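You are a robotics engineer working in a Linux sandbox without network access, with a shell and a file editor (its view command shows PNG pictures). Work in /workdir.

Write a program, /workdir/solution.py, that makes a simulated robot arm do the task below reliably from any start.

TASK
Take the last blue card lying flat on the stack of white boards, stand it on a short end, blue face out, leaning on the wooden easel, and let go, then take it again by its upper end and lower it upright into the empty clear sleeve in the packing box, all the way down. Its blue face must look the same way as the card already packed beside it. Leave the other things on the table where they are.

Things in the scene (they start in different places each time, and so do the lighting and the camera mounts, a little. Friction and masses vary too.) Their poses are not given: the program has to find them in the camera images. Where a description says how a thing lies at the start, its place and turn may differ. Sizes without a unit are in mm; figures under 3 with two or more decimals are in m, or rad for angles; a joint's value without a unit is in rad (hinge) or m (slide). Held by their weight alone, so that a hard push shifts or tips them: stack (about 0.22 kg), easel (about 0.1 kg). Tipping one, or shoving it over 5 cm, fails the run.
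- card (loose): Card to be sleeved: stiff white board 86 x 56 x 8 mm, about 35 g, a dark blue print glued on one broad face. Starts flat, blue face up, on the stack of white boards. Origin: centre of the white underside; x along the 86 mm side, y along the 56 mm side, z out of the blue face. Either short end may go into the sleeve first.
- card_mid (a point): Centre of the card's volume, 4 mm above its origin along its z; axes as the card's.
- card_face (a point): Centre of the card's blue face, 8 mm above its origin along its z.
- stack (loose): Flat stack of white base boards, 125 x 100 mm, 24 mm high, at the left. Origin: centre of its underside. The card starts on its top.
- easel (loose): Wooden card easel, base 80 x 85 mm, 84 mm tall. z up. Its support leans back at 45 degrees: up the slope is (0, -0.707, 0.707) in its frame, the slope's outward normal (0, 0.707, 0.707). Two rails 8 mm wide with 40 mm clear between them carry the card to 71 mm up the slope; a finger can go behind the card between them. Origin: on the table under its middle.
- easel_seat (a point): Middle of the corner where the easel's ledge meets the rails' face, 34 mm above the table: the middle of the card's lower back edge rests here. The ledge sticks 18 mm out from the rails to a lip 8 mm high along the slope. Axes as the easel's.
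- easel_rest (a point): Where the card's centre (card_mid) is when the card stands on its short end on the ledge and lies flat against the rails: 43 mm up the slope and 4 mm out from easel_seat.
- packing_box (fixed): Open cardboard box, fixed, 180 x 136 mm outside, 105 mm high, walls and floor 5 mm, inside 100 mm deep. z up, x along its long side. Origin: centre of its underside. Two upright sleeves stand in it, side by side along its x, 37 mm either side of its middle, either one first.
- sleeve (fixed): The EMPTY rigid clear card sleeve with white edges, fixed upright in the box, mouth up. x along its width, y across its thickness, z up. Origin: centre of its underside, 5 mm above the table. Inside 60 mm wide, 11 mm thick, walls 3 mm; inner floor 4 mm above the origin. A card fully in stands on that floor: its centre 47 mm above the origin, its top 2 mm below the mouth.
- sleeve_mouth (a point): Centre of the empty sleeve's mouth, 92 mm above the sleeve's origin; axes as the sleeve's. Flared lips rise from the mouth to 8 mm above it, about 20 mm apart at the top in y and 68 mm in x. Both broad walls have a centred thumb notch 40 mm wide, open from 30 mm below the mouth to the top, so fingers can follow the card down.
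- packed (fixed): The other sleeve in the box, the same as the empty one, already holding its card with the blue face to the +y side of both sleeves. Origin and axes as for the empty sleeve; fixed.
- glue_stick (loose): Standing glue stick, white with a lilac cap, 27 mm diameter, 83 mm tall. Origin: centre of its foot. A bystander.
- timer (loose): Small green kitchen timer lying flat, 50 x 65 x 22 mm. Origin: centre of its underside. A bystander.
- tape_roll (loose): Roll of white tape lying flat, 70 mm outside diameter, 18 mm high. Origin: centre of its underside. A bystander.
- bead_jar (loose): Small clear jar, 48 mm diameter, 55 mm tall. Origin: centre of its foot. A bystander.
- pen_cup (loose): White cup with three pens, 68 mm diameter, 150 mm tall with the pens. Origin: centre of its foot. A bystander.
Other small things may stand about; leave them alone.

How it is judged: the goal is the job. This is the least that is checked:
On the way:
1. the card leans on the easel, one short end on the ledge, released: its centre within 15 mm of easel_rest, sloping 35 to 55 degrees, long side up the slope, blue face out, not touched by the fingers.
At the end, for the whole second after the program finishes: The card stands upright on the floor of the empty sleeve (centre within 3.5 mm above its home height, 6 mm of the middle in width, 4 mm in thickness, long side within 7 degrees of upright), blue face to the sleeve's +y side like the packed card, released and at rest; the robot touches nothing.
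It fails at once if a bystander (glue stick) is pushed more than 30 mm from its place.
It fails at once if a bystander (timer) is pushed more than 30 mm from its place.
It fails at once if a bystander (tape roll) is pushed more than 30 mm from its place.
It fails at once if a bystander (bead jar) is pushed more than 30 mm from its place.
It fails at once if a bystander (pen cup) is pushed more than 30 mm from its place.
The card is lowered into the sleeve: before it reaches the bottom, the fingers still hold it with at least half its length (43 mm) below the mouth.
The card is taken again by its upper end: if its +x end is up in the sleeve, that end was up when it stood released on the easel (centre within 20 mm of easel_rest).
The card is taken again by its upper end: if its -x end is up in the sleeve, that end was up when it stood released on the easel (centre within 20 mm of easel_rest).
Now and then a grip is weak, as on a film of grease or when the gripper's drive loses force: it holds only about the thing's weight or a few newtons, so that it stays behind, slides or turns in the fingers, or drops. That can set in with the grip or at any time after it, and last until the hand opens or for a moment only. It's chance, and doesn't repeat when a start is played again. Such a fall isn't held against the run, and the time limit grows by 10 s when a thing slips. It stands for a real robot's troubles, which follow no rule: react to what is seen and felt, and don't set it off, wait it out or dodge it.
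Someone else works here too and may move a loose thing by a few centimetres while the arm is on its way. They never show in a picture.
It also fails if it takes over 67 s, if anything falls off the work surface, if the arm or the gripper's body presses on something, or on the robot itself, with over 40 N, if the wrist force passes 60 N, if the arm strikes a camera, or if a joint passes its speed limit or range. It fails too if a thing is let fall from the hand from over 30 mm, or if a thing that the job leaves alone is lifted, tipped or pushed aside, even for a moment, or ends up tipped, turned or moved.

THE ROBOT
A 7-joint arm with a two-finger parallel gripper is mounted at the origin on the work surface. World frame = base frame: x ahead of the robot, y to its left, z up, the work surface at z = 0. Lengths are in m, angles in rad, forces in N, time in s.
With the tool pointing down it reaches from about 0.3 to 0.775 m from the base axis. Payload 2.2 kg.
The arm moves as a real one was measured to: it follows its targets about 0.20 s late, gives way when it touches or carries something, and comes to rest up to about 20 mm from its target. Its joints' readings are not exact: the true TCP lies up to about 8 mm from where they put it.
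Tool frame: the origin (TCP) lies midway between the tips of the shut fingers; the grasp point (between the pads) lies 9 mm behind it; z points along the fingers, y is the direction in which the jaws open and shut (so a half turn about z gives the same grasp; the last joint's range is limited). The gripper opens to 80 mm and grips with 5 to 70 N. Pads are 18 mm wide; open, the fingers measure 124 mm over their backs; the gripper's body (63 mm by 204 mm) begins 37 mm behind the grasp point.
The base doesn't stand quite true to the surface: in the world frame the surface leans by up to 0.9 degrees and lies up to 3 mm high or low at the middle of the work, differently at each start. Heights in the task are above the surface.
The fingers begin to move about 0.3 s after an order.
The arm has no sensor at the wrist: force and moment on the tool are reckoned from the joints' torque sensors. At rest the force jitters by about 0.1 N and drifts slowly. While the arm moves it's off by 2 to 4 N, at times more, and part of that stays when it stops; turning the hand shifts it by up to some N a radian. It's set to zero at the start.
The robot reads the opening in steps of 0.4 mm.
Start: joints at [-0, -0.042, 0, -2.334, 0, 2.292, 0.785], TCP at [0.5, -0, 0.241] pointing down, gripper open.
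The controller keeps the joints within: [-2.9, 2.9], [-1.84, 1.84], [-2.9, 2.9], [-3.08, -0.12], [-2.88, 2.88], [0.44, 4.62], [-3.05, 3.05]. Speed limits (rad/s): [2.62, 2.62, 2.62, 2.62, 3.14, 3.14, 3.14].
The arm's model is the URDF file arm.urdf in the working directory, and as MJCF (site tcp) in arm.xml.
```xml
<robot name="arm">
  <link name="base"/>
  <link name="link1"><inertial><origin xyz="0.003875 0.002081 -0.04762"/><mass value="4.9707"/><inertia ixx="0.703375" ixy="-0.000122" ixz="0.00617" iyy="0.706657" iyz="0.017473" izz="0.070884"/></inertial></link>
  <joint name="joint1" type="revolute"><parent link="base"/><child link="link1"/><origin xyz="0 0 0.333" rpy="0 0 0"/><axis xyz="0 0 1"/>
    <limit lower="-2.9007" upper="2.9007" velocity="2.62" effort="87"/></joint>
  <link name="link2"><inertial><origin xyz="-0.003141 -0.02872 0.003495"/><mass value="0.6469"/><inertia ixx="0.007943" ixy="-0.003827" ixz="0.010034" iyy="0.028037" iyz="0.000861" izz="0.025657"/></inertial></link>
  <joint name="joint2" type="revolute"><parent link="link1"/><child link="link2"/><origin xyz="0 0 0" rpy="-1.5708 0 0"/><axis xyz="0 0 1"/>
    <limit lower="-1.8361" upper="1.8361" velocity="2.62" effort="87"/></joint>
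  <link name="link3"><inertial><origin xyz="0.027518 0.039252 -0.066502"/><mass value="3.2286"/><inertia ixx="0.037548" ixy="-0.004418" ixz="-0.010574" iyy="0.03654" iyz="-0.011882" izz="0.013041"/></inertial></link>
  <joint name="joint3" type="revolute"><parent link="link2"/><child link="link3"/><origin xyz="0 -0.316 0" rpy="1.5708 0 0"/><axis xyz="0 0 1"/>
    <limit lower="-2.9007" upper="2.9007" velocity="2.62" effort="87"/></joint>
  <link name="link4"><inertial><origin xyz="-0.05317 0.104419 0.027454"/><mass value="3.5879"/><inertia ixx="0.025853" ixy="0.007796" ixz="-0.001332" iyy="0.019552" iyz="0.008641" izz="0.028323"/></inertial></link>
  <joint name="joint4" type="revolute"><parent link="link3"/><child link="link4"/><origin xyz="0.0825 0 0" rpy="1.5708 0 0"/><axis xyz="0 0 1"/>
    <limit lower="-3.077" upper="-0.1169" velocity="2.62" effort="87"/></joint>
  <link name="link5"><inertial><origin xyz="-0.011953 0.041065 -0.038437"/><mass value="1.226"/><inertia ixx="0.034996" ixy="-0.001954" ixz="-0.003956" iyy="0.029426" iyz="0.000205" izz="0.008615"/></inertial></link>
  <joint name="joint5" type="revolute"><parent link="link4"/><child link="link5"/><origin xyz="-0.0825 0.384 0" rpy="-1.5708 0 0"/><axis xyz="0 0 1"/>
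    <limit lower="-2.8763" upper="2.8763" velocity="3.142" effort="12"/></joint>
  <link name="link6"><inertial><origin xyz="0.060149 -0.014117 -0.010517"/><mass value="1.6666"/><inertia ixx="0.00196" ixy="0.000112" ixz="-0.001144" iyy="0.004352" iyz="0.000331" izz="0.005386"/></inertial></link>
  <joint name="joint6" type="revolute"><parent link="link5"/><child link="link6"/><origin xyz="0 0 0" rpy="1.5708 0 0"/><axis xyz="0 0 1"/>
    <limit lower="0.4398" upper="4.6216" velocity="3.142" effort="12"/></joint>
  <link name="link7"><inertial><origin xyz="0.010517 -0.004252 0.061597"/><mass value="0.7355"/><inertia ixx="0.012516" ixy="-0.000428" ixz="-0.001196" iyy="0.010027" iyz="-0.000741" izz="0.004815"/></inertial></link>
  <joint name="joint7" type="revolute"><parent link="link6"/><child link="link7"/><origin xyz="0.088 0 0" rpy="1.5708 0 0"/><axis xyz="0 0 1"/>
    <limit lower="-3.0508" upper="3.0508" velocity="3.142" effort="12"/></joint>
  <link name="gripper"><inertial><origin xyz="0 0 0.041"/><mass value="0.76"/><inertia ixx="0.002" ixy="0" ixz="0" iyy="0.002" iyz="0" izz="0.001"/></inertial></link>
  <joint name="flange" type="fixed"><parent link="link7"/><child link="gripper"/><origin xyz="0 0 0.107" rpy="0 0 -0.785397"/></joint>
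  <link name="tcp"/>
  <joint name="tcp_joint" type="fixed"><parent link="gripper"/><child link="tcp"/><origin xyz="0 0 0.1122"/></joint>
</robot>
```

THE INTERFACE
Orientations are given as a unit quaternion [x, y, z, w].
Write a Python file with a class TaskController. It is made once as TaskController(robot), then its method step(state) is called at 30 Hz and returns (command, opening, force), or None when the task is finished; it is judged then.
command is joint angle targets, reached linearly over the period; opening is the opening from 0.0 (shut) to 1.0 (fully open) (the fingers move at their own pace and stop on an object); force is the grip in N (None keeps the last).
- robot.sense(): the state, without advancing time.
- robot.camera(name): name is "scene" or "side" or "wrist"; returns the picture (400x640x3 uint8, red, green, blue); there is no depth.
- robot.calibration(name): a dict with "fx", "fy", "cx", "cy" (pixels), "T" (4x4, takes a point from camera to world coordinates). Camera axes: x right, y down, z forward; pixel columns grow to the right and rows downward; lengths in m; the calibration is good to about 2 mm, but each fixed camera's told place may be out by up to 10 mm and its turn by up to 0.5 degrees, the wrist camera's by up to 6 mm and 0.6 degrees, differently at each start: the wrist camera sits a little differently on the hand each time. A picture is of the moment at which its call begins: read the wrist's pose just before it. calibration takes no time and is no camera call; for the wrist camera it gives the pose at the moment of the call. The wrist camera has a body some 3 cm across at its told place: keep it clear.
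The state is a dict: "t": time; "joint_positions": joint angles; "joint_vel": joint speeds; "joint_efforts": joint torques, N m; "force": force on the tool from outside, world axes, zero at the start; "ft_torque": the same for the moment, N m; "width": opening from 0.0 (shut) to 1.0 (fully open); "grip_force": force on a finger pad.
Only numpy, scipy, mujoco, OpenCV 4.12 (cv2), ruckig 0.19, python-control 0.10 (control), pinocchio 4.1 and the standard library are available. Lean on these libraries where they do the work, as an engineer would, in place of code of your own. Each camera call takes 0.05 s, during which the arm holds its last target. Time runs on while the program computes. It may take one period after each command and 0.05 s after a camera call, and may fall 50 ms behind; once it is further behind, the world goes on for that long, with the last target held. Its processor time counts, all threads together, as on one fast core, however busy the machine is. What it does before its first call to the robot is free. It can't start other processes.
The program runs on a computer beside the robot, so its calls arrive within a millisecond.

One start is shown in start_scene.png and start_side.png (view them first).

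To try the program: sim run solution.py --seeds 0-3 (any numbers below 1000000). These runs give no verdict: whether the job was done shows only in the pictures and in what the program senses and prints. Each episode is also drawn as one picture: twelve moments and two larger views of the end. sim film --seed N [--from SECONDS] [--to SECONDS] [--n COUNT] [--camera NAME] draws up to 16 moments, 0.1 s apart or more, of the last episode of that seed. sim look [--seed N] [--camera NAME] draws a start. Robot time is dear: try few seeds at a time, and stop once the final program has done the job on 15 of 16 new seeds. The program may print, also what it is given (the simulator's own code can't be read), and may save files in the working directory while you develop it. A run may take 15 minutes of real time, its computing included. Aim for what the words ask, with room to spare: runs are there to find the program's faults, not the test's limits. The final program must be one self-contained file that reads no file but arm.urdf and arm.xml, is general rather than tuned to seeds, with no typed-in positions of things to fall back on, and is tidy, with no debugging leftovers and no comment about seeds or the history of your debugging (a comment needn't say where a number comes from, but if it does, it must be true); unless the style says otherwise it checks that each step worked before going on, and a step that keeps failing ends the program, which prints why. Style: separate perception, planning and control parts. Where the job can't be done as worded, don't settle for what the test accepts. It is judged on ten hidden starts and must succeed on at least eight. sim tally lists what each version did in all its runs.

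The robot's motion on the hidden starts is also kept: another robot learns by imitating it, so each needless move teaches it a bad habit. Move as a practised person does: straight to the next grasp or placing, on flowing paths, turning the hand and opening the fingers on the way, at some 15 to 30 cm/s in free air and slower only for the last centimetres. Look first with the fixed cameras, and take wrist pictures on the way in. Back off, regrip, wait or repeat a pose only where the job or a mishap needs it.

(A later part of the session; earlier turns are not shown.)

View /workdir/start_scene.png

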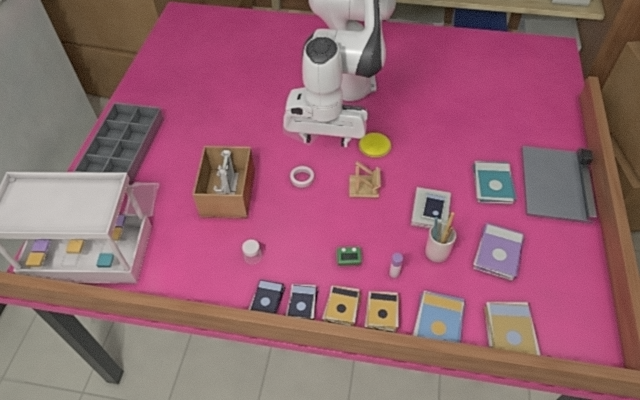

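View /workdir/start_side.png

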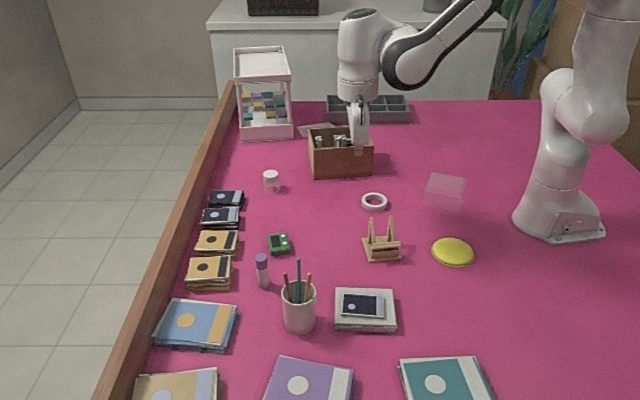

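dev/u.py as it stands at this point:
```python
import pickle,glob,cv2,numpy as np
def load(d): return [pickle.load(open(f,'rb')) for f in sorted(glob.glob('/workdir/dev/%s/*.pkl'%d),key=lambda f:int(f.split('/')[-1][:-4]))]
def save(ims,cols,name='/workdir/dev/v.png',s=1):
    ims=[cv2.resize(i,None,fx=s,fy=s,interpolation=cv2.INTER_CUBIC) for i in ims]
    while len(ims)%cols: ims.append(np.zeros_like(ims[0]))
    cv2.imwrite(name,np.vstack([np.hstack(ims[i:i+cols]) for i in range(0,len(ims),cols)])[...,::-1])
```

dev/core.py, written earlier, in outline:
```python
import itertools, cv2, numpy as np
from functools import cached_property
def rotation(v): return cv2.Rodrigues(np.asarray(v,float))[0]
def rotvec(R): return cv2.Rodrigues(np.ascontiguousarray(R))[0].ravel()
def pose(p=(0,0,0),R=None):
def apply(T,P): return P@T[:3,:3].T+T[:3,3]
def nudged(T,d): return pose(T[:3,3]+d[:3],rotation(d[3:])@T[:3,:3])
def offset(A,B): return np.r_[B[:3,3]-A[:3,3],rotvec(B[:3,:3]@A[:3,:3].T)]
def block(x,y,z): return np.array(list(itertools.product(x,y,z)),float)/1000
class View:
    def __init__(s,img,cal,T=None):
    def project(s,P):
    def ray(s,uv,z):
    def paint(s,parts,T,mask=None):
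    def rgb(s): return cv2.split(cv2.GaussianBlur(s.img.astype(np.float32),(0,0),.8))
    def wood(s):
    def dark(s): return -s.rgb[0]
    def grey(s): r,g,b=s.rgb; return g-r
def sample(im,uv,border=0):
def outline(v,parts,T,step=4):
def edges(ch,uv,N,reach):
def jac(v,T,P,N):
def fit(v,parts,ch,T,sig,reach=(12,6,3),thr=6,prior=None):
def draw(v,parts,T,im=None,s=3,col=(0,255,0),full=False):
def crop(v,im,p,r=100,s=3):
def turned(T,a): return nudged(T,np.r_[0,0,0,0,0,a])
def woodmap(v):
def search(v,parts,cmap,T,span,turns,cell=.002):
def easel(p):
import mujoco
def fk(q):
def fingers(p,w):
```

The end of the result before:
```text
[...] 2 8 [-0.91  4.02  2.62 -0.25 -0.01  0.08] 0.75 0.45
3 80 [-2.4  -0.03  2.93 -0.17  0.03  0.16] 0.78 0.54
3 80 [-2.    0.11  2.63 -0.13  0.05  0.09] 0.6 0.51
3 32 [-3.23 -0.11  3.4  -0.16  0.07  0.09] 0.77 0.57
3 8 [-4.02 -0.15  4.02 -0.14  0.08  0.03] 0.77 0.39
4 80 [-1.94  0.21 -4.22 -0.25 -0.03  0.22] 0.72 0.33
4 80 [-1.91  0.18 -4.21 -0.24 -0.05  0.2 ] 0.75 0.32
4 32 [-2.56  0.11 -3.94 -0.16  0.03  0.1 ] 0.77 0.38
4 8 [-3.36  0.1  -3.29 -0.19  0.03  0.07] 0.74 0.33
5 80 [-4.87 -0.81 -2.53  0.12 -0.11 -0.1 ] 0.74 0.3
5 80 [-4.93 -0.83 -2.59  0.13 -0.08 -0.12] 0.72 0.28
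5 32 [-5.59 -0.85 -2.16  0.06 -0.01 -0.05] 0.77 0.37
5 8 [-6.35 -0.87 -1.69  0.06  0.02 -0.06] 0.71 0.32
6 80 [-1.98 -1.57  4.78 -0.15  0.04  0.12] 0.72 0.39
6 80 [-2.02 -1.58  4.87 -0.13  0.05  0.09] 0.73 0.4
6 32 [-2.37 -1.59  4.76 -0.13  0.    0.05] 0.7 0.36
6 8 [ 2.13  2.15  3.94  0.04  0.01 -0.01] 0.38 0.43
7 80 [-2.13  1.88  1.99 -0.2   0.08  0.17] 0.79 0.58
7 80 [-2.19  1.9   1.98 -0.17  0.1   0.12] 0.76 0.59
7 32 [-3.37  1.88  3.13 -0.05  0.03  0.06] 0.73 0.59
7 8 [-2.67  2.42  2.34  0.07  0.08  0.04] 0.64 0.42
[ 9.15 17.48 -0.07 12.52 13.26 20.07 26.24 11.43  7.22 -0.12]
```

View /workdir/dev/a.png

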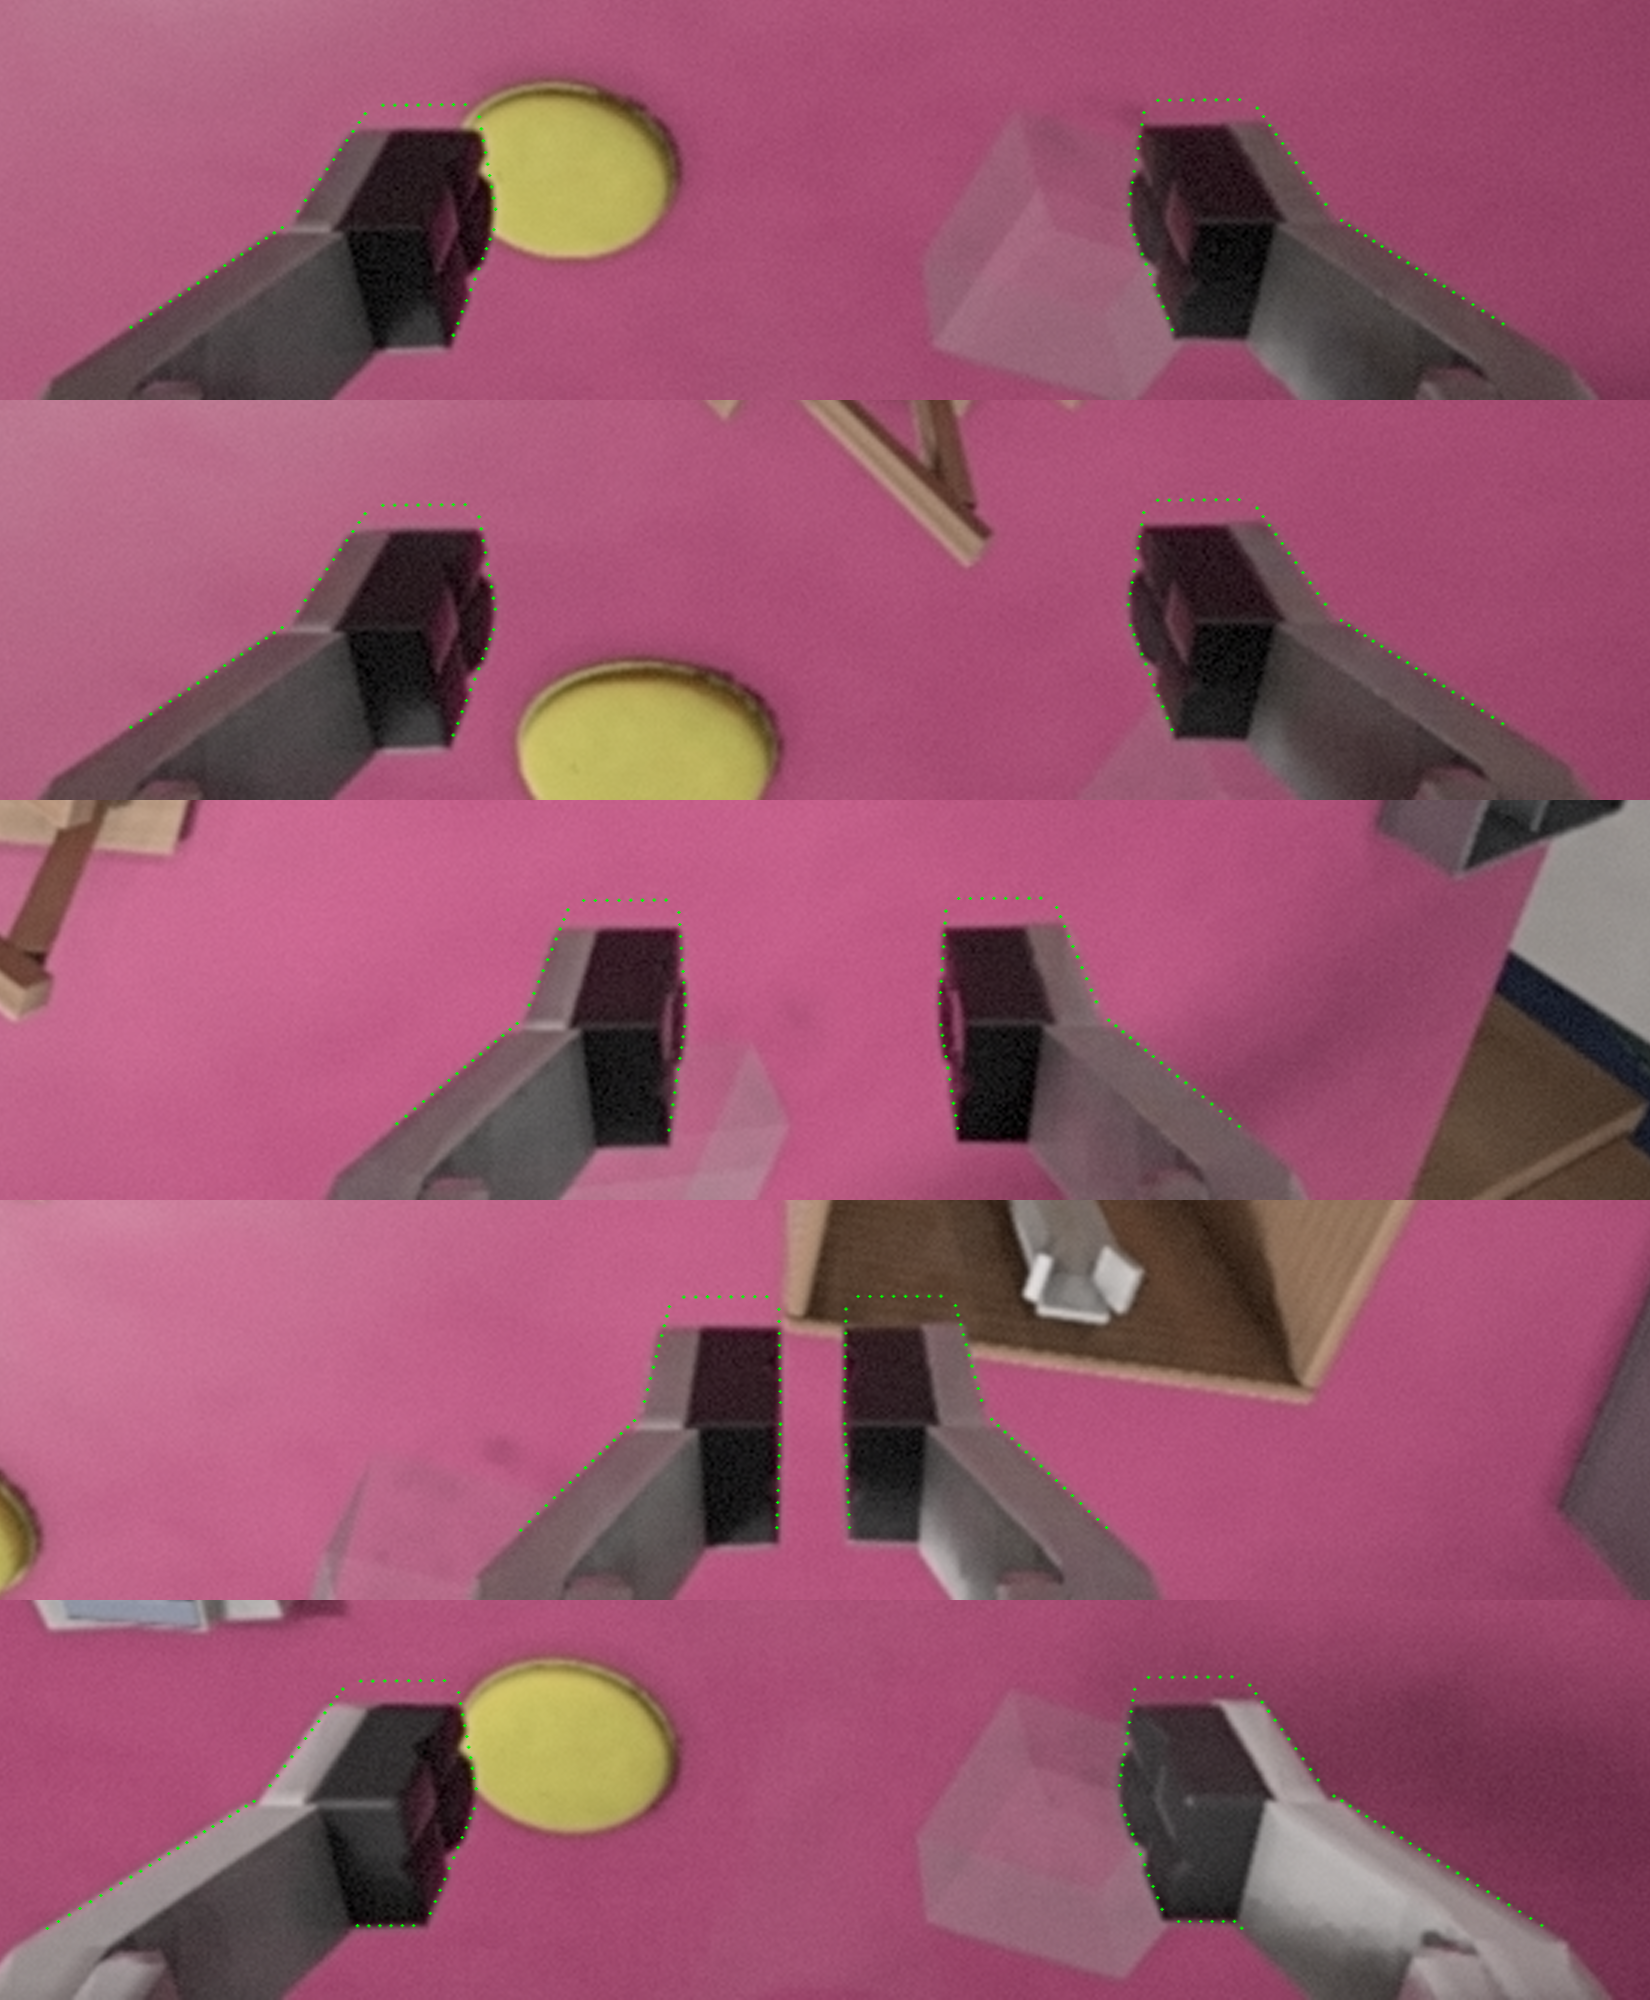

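```bash
cd /workdir/dev; cat >> core.py <<'E'
def fingers(p,w):
    hx,L,y0,y1,y2,ya,yb,hx2,yi,hx0,y3=p
    out=[]
    for s in (-1,1):
        def rect(hx,a,b,z): return block((-hx,hx),(s*(w/2+a),s*(w/2+b)),(z,))
        out+=[np.r_[rect(hx0,y0,y1,0),rect(hx,y3,y2,-L)],np.r_[rect(hx,yi,y2,-L),rect(hx2,ya,yb,-40)]]
    return out
FP=np.array([9,15,0,12.5,13.3,20,26,11,7.2,9,0])
E
cat > f2.py <<'E'
from u import *; from core import *; import time
np.set_printoptions(precision=2,suppress=True,linewidth=150)
D=load('d1'); 
M=inv(fk(D[0][0][2][1]['joint_positions']))@D[0][0][2][2]['T']
SIG=np.array([.006]*3+[.005]*3); S=[]
for i,d in enumerate(D):
    vs=[]
    for k in (2,7,8,9):
        p=d[0][k]; v=View(p[3],p[2],np.eye(4)); v.ch=v.rgb[1]-1.3*v.rgb[0]; v.w=p[1]['width']*80; v.hidden[392:]=1; vs.append(v)
    S.append([vs,fit(vs[0],fingers(FP,vs[0].w),vs[0].ch,inv(M),SIG,(24,12,6,3))[0]])
p=FP.astype(float); PW=np.full(len(p),.05)
for it in range(14):
    H=np.diag(PW); g=(FP-p)*PW; st8=[]
    for o in S:
        T=o[1]; A=np.diag(1/SIG**2); a_=A@offset(T,inv(M)); B=0; res=[]
        for v in o[0]:
            E=fingers(p,v.w); dE=[np.array(fingers(p+e,v.w))-np.array(E) for e in np.eye(len(p))]
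            P,N,uv,I=outline(v,E,T,2); R=8 if it<5 else 3; d,st=edges(v.ch,uv,N,R); J=jac(v,T,P,N); k,a,b=I[:,:3].astype(int).T; u=I[:,3:]
            Jp=np.array([((e[k,a]*(1-u)+e[k,b]*u)@T[:3,:3].T*J[:,:3]).sum(1) for e in dE]).T
            w=.5*(st>6)/(1+d*d*9/R/R)**2; A=A+J.T@(w[:,None]*J); B=B+J.T@(w[:,None]*Jp); a_=a_+J.T@(w*d)
            H+=Jp.T@(w[:,None]*Jp); g+=Jp.T@(w*d); res.append(np.mean(abs(d)<1))
        H-=B.T@np.linalg.solve(A,B); g-=B.T@np.linalg.solve(A,a_); st8.append((A,B,a_))
        if it==13:
            v=o[0][0]; T1=fit(v,fingers(p,v.w),v.ch,inv(M),SIG,(24,12,6,3))[0]
            print(offset(M,inv(T))*[1000,1000,1000,57,57,57],np.array(res),offset(T,T1)[:3]*1000)
    dp=np.linalg.solve(H,g); p+=dp; print(p)
    for o,(A,B,a_) in zip(S,st8): o[1]=nudged(o[1],np.linalg.solve(A,a_-B@dp))
save([draw(v,fingers(p,v.w),T)[800:,150:1800] for vs,T in S[4:6] for v in vs[1:]],1,'a.png')
E
python f2.py
```

View /workdir/dev/a.png

```text
[ 9.21 15.56 -0.08 13.98 13.84 22.11 26.35 11.96  7.31  7.57  0.11]
[ 9.28 15.74 -0.1  14.57 13.86 22.23 26.88 11.89  7.42  7.05  0.13]
[ 9.28 15.84 -0.1  14.71 13.86 22.05 27.34 11.66  7.44  6.92  0.12]
[ 9.29 15.82 -0.11 14.72 13.82 21.84 27.78 11.39  7.43  6.91  0.12]
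[ 9.31 15.68 -0.16 14.65 13.75 21.54 28.48 10.93  7.42  6.98  0.13]
[ 9.37 15.54 -0.21 14.61 13.64 21.15 29.27 10.47  7.44  7.03  0.13]
[ 9.37 15.47 -0.24 14.59 13.61 21.   29.52 10.31  7.45  7.06  0.13]
[ 9.38 15.43 -0.25 14.57 13.59 20.97 29.6  10.27  7.45  7.09  0.14]
[ 9.38 15.41 -0.25 14.56 13.59 20.97 29.63 10.26  7.45  7.11  0.14]
[ 9.38 15.39 -0.25 14.55 13.59 20.97 29.66 10.25  7.45  7.12  0.14]
[ 9.38 15.37 -0.25 14.55 13.59 20.97 29.67 10.25  7.45  7.14  0.14]
[ 9.38 15.36 -0.25 14.54 13.59 20.97 29.69 10.25  7.45  7.15  0.14]
[ 9.38 15.35 -0.25 14.53 13.59 20.98 29.7  10.25  7.45  7.15  0.14]
[ 2.17 -2.27  3.68 -0.44  0.07  0.1 ] [0.94 0.94 0.95 0.94] [ 0.04 -0.02  0.02]
[ 3.83 -0.03  1.44  0.3  -0.01 -0.21] [0.92 0.94 0.91 0.95] [-0.03 -0.01 -0.04]
[ 1.48  4.38  2.66 -0.21  0.04  0.17] [0.89 0.9  0.94 0.93] [ 0.07 -0.04  0.1 ]
[-1.9  -0.27  3.68 -0.26  0.34  0.02] [0.8  0.6  0.78 0.83] [ 0.2  -0.21 -0.29]
[-1.17  0.37 -2.95 -0.21 -0.09  0.25] [0.83 0.85 0.83 0.78] [0.07 0.01 0.01]
[-4.24 -1.17 -1.15  0.07 -0.14 -0.25] [0.82 0.82 0.85 0.76] [-0.06  0.04  0.12]
[-1.18 -1.41  5.84 -0.13  0.08  0.16] [0.93 0.9  0.91 0.59] [ 0.05 -0.03 -0.06]
[-2.02  2.23  2.64 -0.13  0.56  0.21] [0.68 0.73 0.62 0.53] [ 0.28 -0.17 -0.14]
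[ 9.38 15.35 -0.25 14.52 13.59 20.97 29.72 10.24  7.45  7.16  0.15]
```

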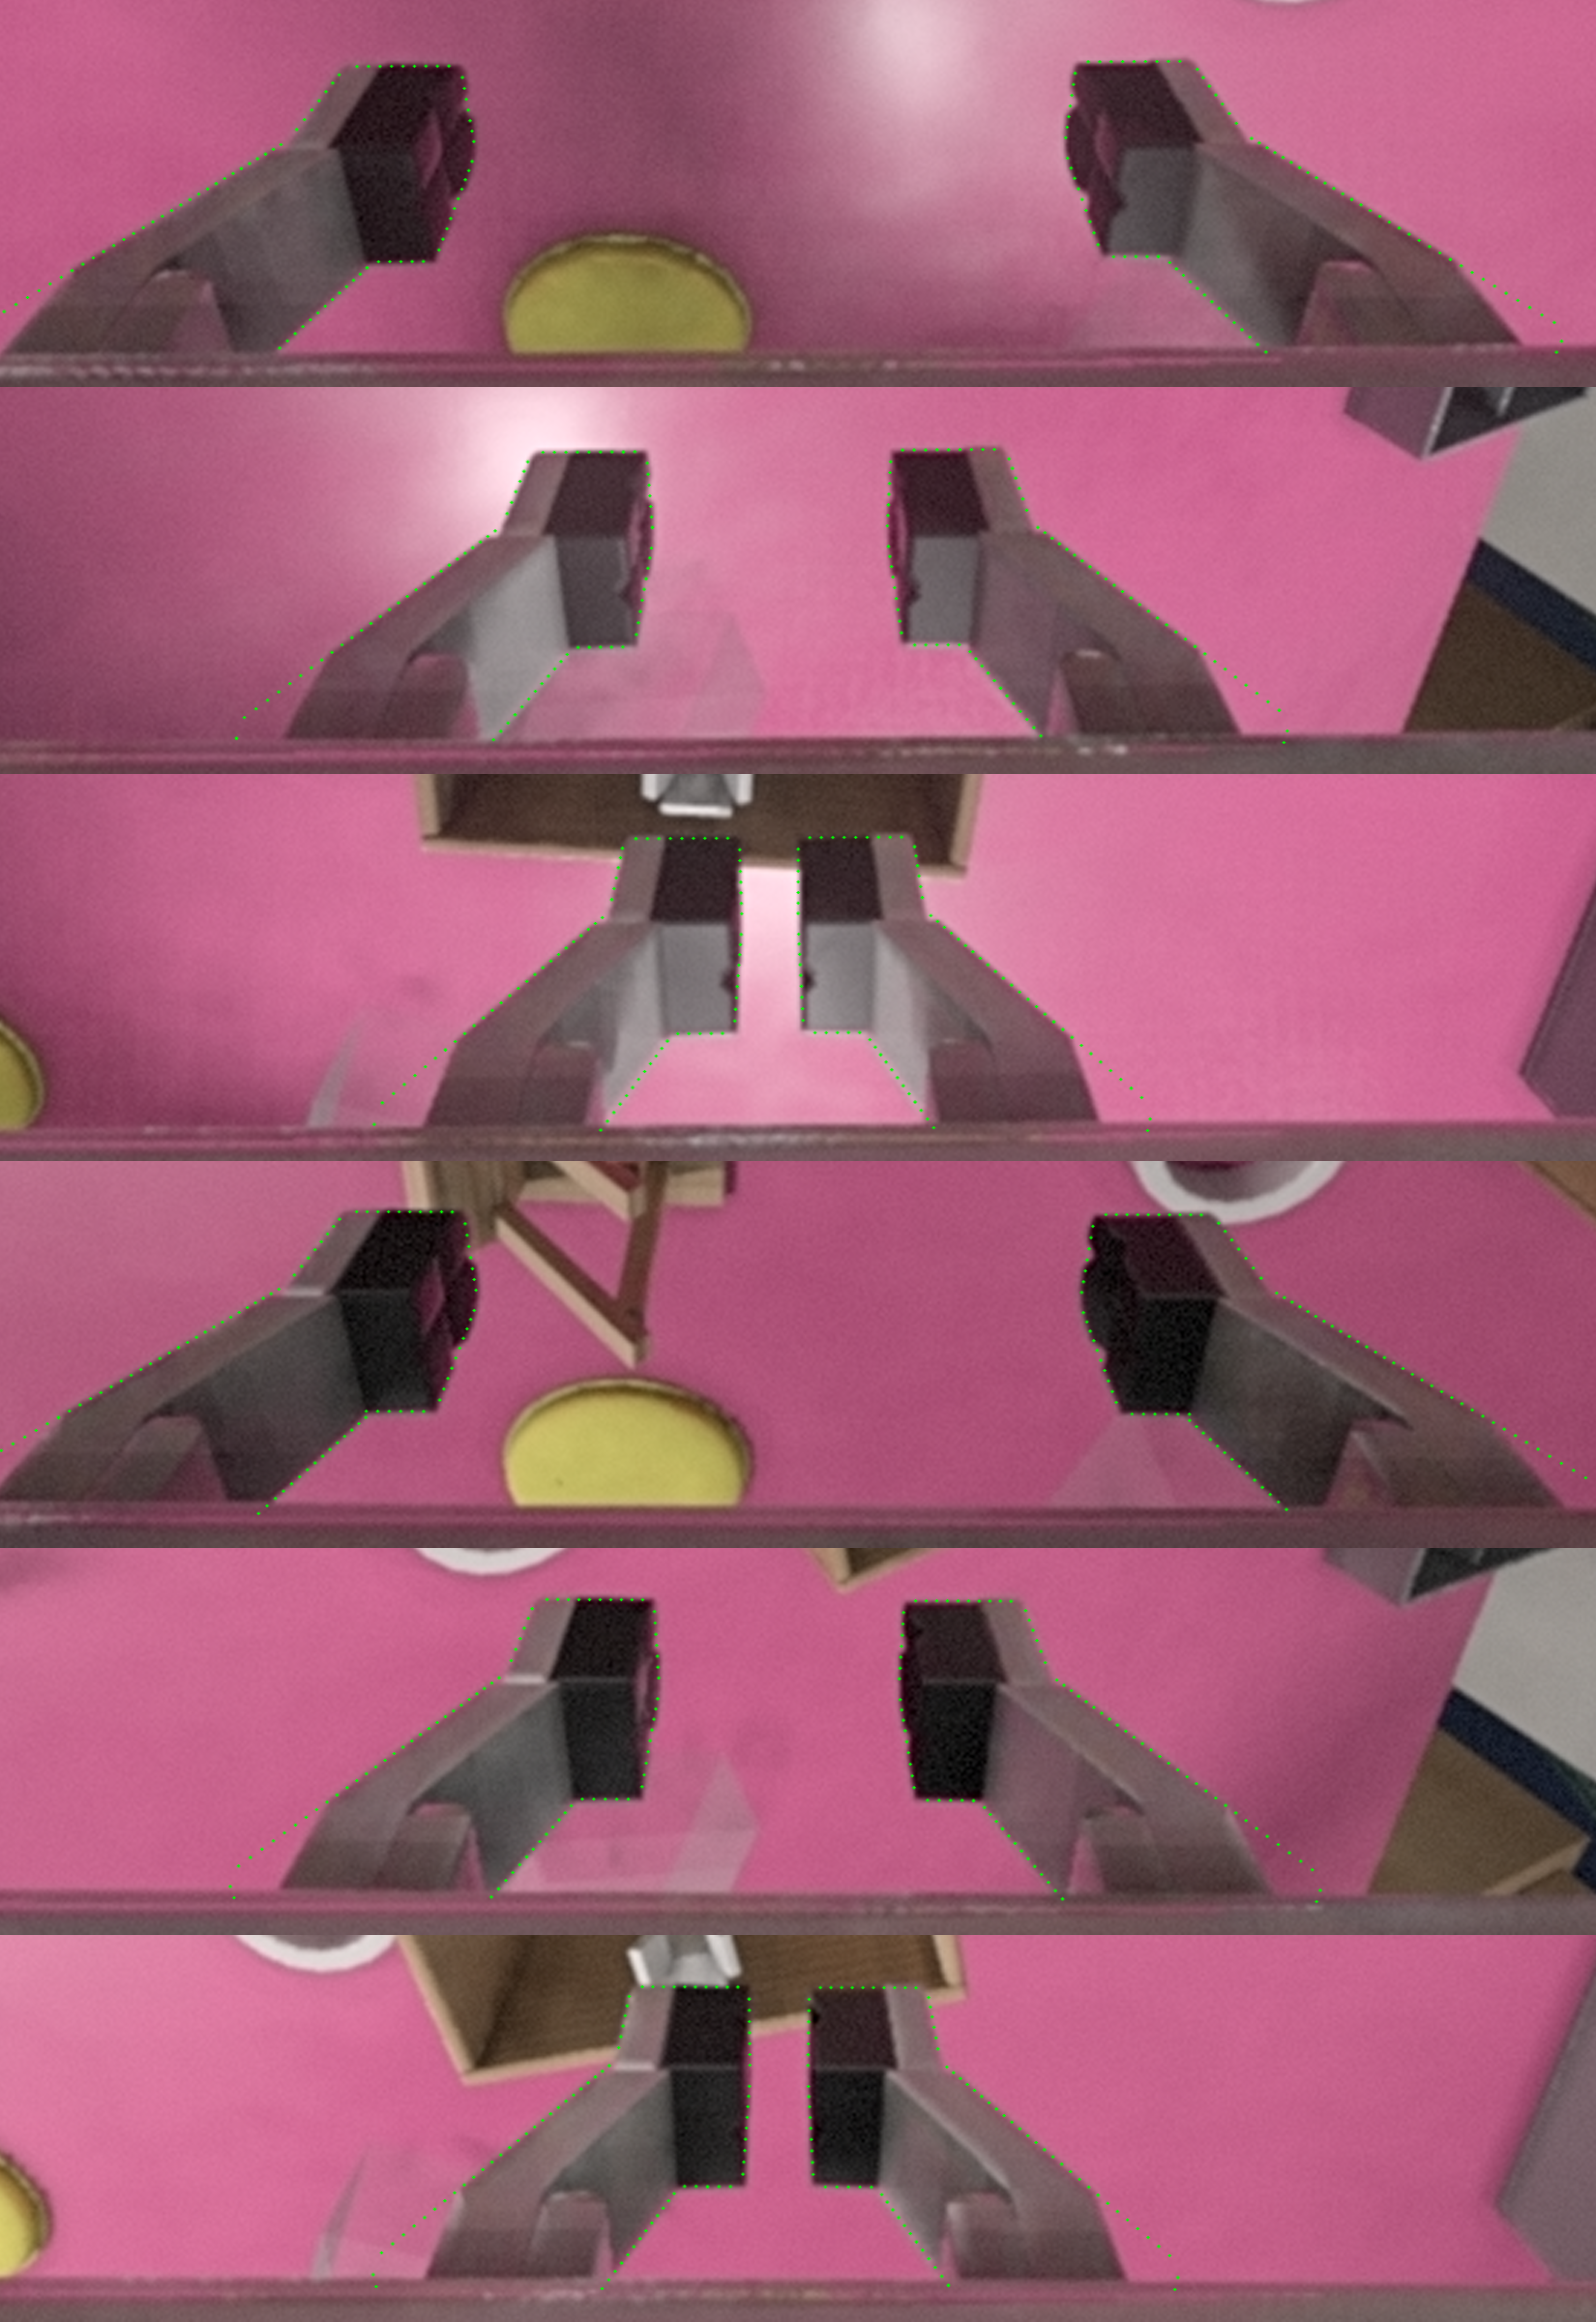

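```bash
cd /workdir/dev; cat > c1.py <<'E'
from u import *; from core import *; import time
np.set_printoptions(precision=2,suppress=True,linewidth=150)
D=load('d1'); ims=[]
DK=[block((-29,41.5),(-26.5,26.5),(8,))]
def rect(v,T,s=5,W=(60,45)):
    g=np.stack(np.meshgrid(np.arange(-W[0]*s,W[0]*s)/s,np.arange(-W[1]*s,W[1]*s)/s,[8.]),-1)[:,:,0]/1000
    return cv2.remap(v.img,np.float32(v.project(apply(T,g))),None,cv2.INTER_CUBIC)
for d in D:
    V=[View(p[3],p[2]) for p in d[0]]; v=V[6]
    r,g,b=v.rgb; m=np.uint8((r<110)&(b>r)); m[280:]=0; m[:,:60]=0; m=cv2.morphologyEx(m,cv2.MORPH_OPEN,np.ones((5,5))); n,lab,st,cen=cv2.connectedComponentsWithStats(m)
    if n<2: continue
    p=v.ray(cen[1+np.argmax(st[1:,4])],.032)
    s,T=search(v,DK,v.dark/100,pose([p[0],p[1],.024]),.02,np.radians(np.arange(-60,60,6)))
    T,q,r=fit(v,DK,v.dark,T,[.02,.02,.01,.012,.012,.2],(6,3,3)); print(s,T[:3,3]*1000,np.degrees(rotvec(T[:3,:3])),q,r)
    im=rect(v,T); ims.append(im)
    if len(ims) in(1,4): print(im[205:245,:,0].mean(0)[50:200:2].astype(int),im[205:245,:,0].mean(0)[480:540:2].astype(int),im[:,250:300,0].mean(1)[60:120:2].astype(int),im[:,250:300,0].mean(1)[330:390:2].astype(int))
save(ims,3,'a.png')
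E
python c1.py
```

View /workdir/dev/a.png

```text
0.34217318892478943 [558.07 196.63  24.77] [  0.05   0.06 -15.85] 1.0 0.14100706065475657
[174 171 168 167 166 165 164 162 161 160 160 159 159 159 161 163 163 158 147 132 120 117 122 131 138 141 142 141 140 139 139 139 138 138 138 139 138
 138 138 138 139 139 139 140 140 141 142 143 142 140 134 121 103  83  68  59  55  55  56  57  58  59  59  59  60  61  61  60  59  60  60  60  59  58
  59] [ 56  55  55  56  55  54  54  54  53  51  50  49  53  70  99 132 158 168 162 143 116  90  72  65  65  68  73  79  85  92] [154 151 147 141 132 120 107  97  93  99 114 135 153 161 156 138 113  87  66  55  52  53  54  55  56  58  57  56  56  57] [ 67  66  67  67  66  66  66  67  67  65  63  66  79 101 128 153 168 173 170 161 151 145 142 143 145 148 151 153 154 155]
0.34380725026130676 [515.15 294.84  15.5 ] [ -0.04  -0.07 -24.56] 1.0 0.0750791800833766
0.24997320771217346 [522.33 326.28  47.53] [ 0.44 -0.06  7.93] 0.8904109589041096 0.5360138873340198
0.17049048840999603 [671.47  65.1   23.75] [  0.    -0.   -59.15] 0.25 0.6880898699026203
[175 175 175 176 176 175 174 175 176 175 174 175 176 174 175 176 176 175 175 175 174 173 172 171 170 169 169 167 167 167 167 166 166 166 166 166 166
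 164 165 165 165 164 163 161 160 158 154 151 147 141 133 122 109  97  87  80  77  75  73  74  73  72  72  74  74  74  76  77  78  78  76  76  76  75
  76] [0 0 0 0 0 0 0 0 0 0 0 0 0 0 0 0 0 0 0 0 0 0 0 0 0 0 0 0 0 0] [174 174 174 174 174 174 173 172 170 169 169 169 168 167 165 163 161 159 155 151 146 142 137 132 128 125 119 114 110 106] [0 0 0 0 0 0 0 0 0 0 0 0 0 0 0 0 0 0 0 0 0 0 0 0 0 0 0 0 0 0]
0.3306572437286377 [562.95 209.05  16.6 ] [  0.02   0.04 -22.32] 1.0 0.1267172524539995
0.25153642892837524 [559.4  265.28  41.41] [  0.14  -0.16 -17.46] 0.922077922077922 0.5163957454107265
0.34710022807121277 [531.12 293.89  24.26] [-0.16  0.11 -0.76] 1.0 0.16444526615914506
0.36864718794822693 [507.44 262.26  21.  ] [ 0.01 -0.1  -4.57] 1.0 0.11878228654921419
```

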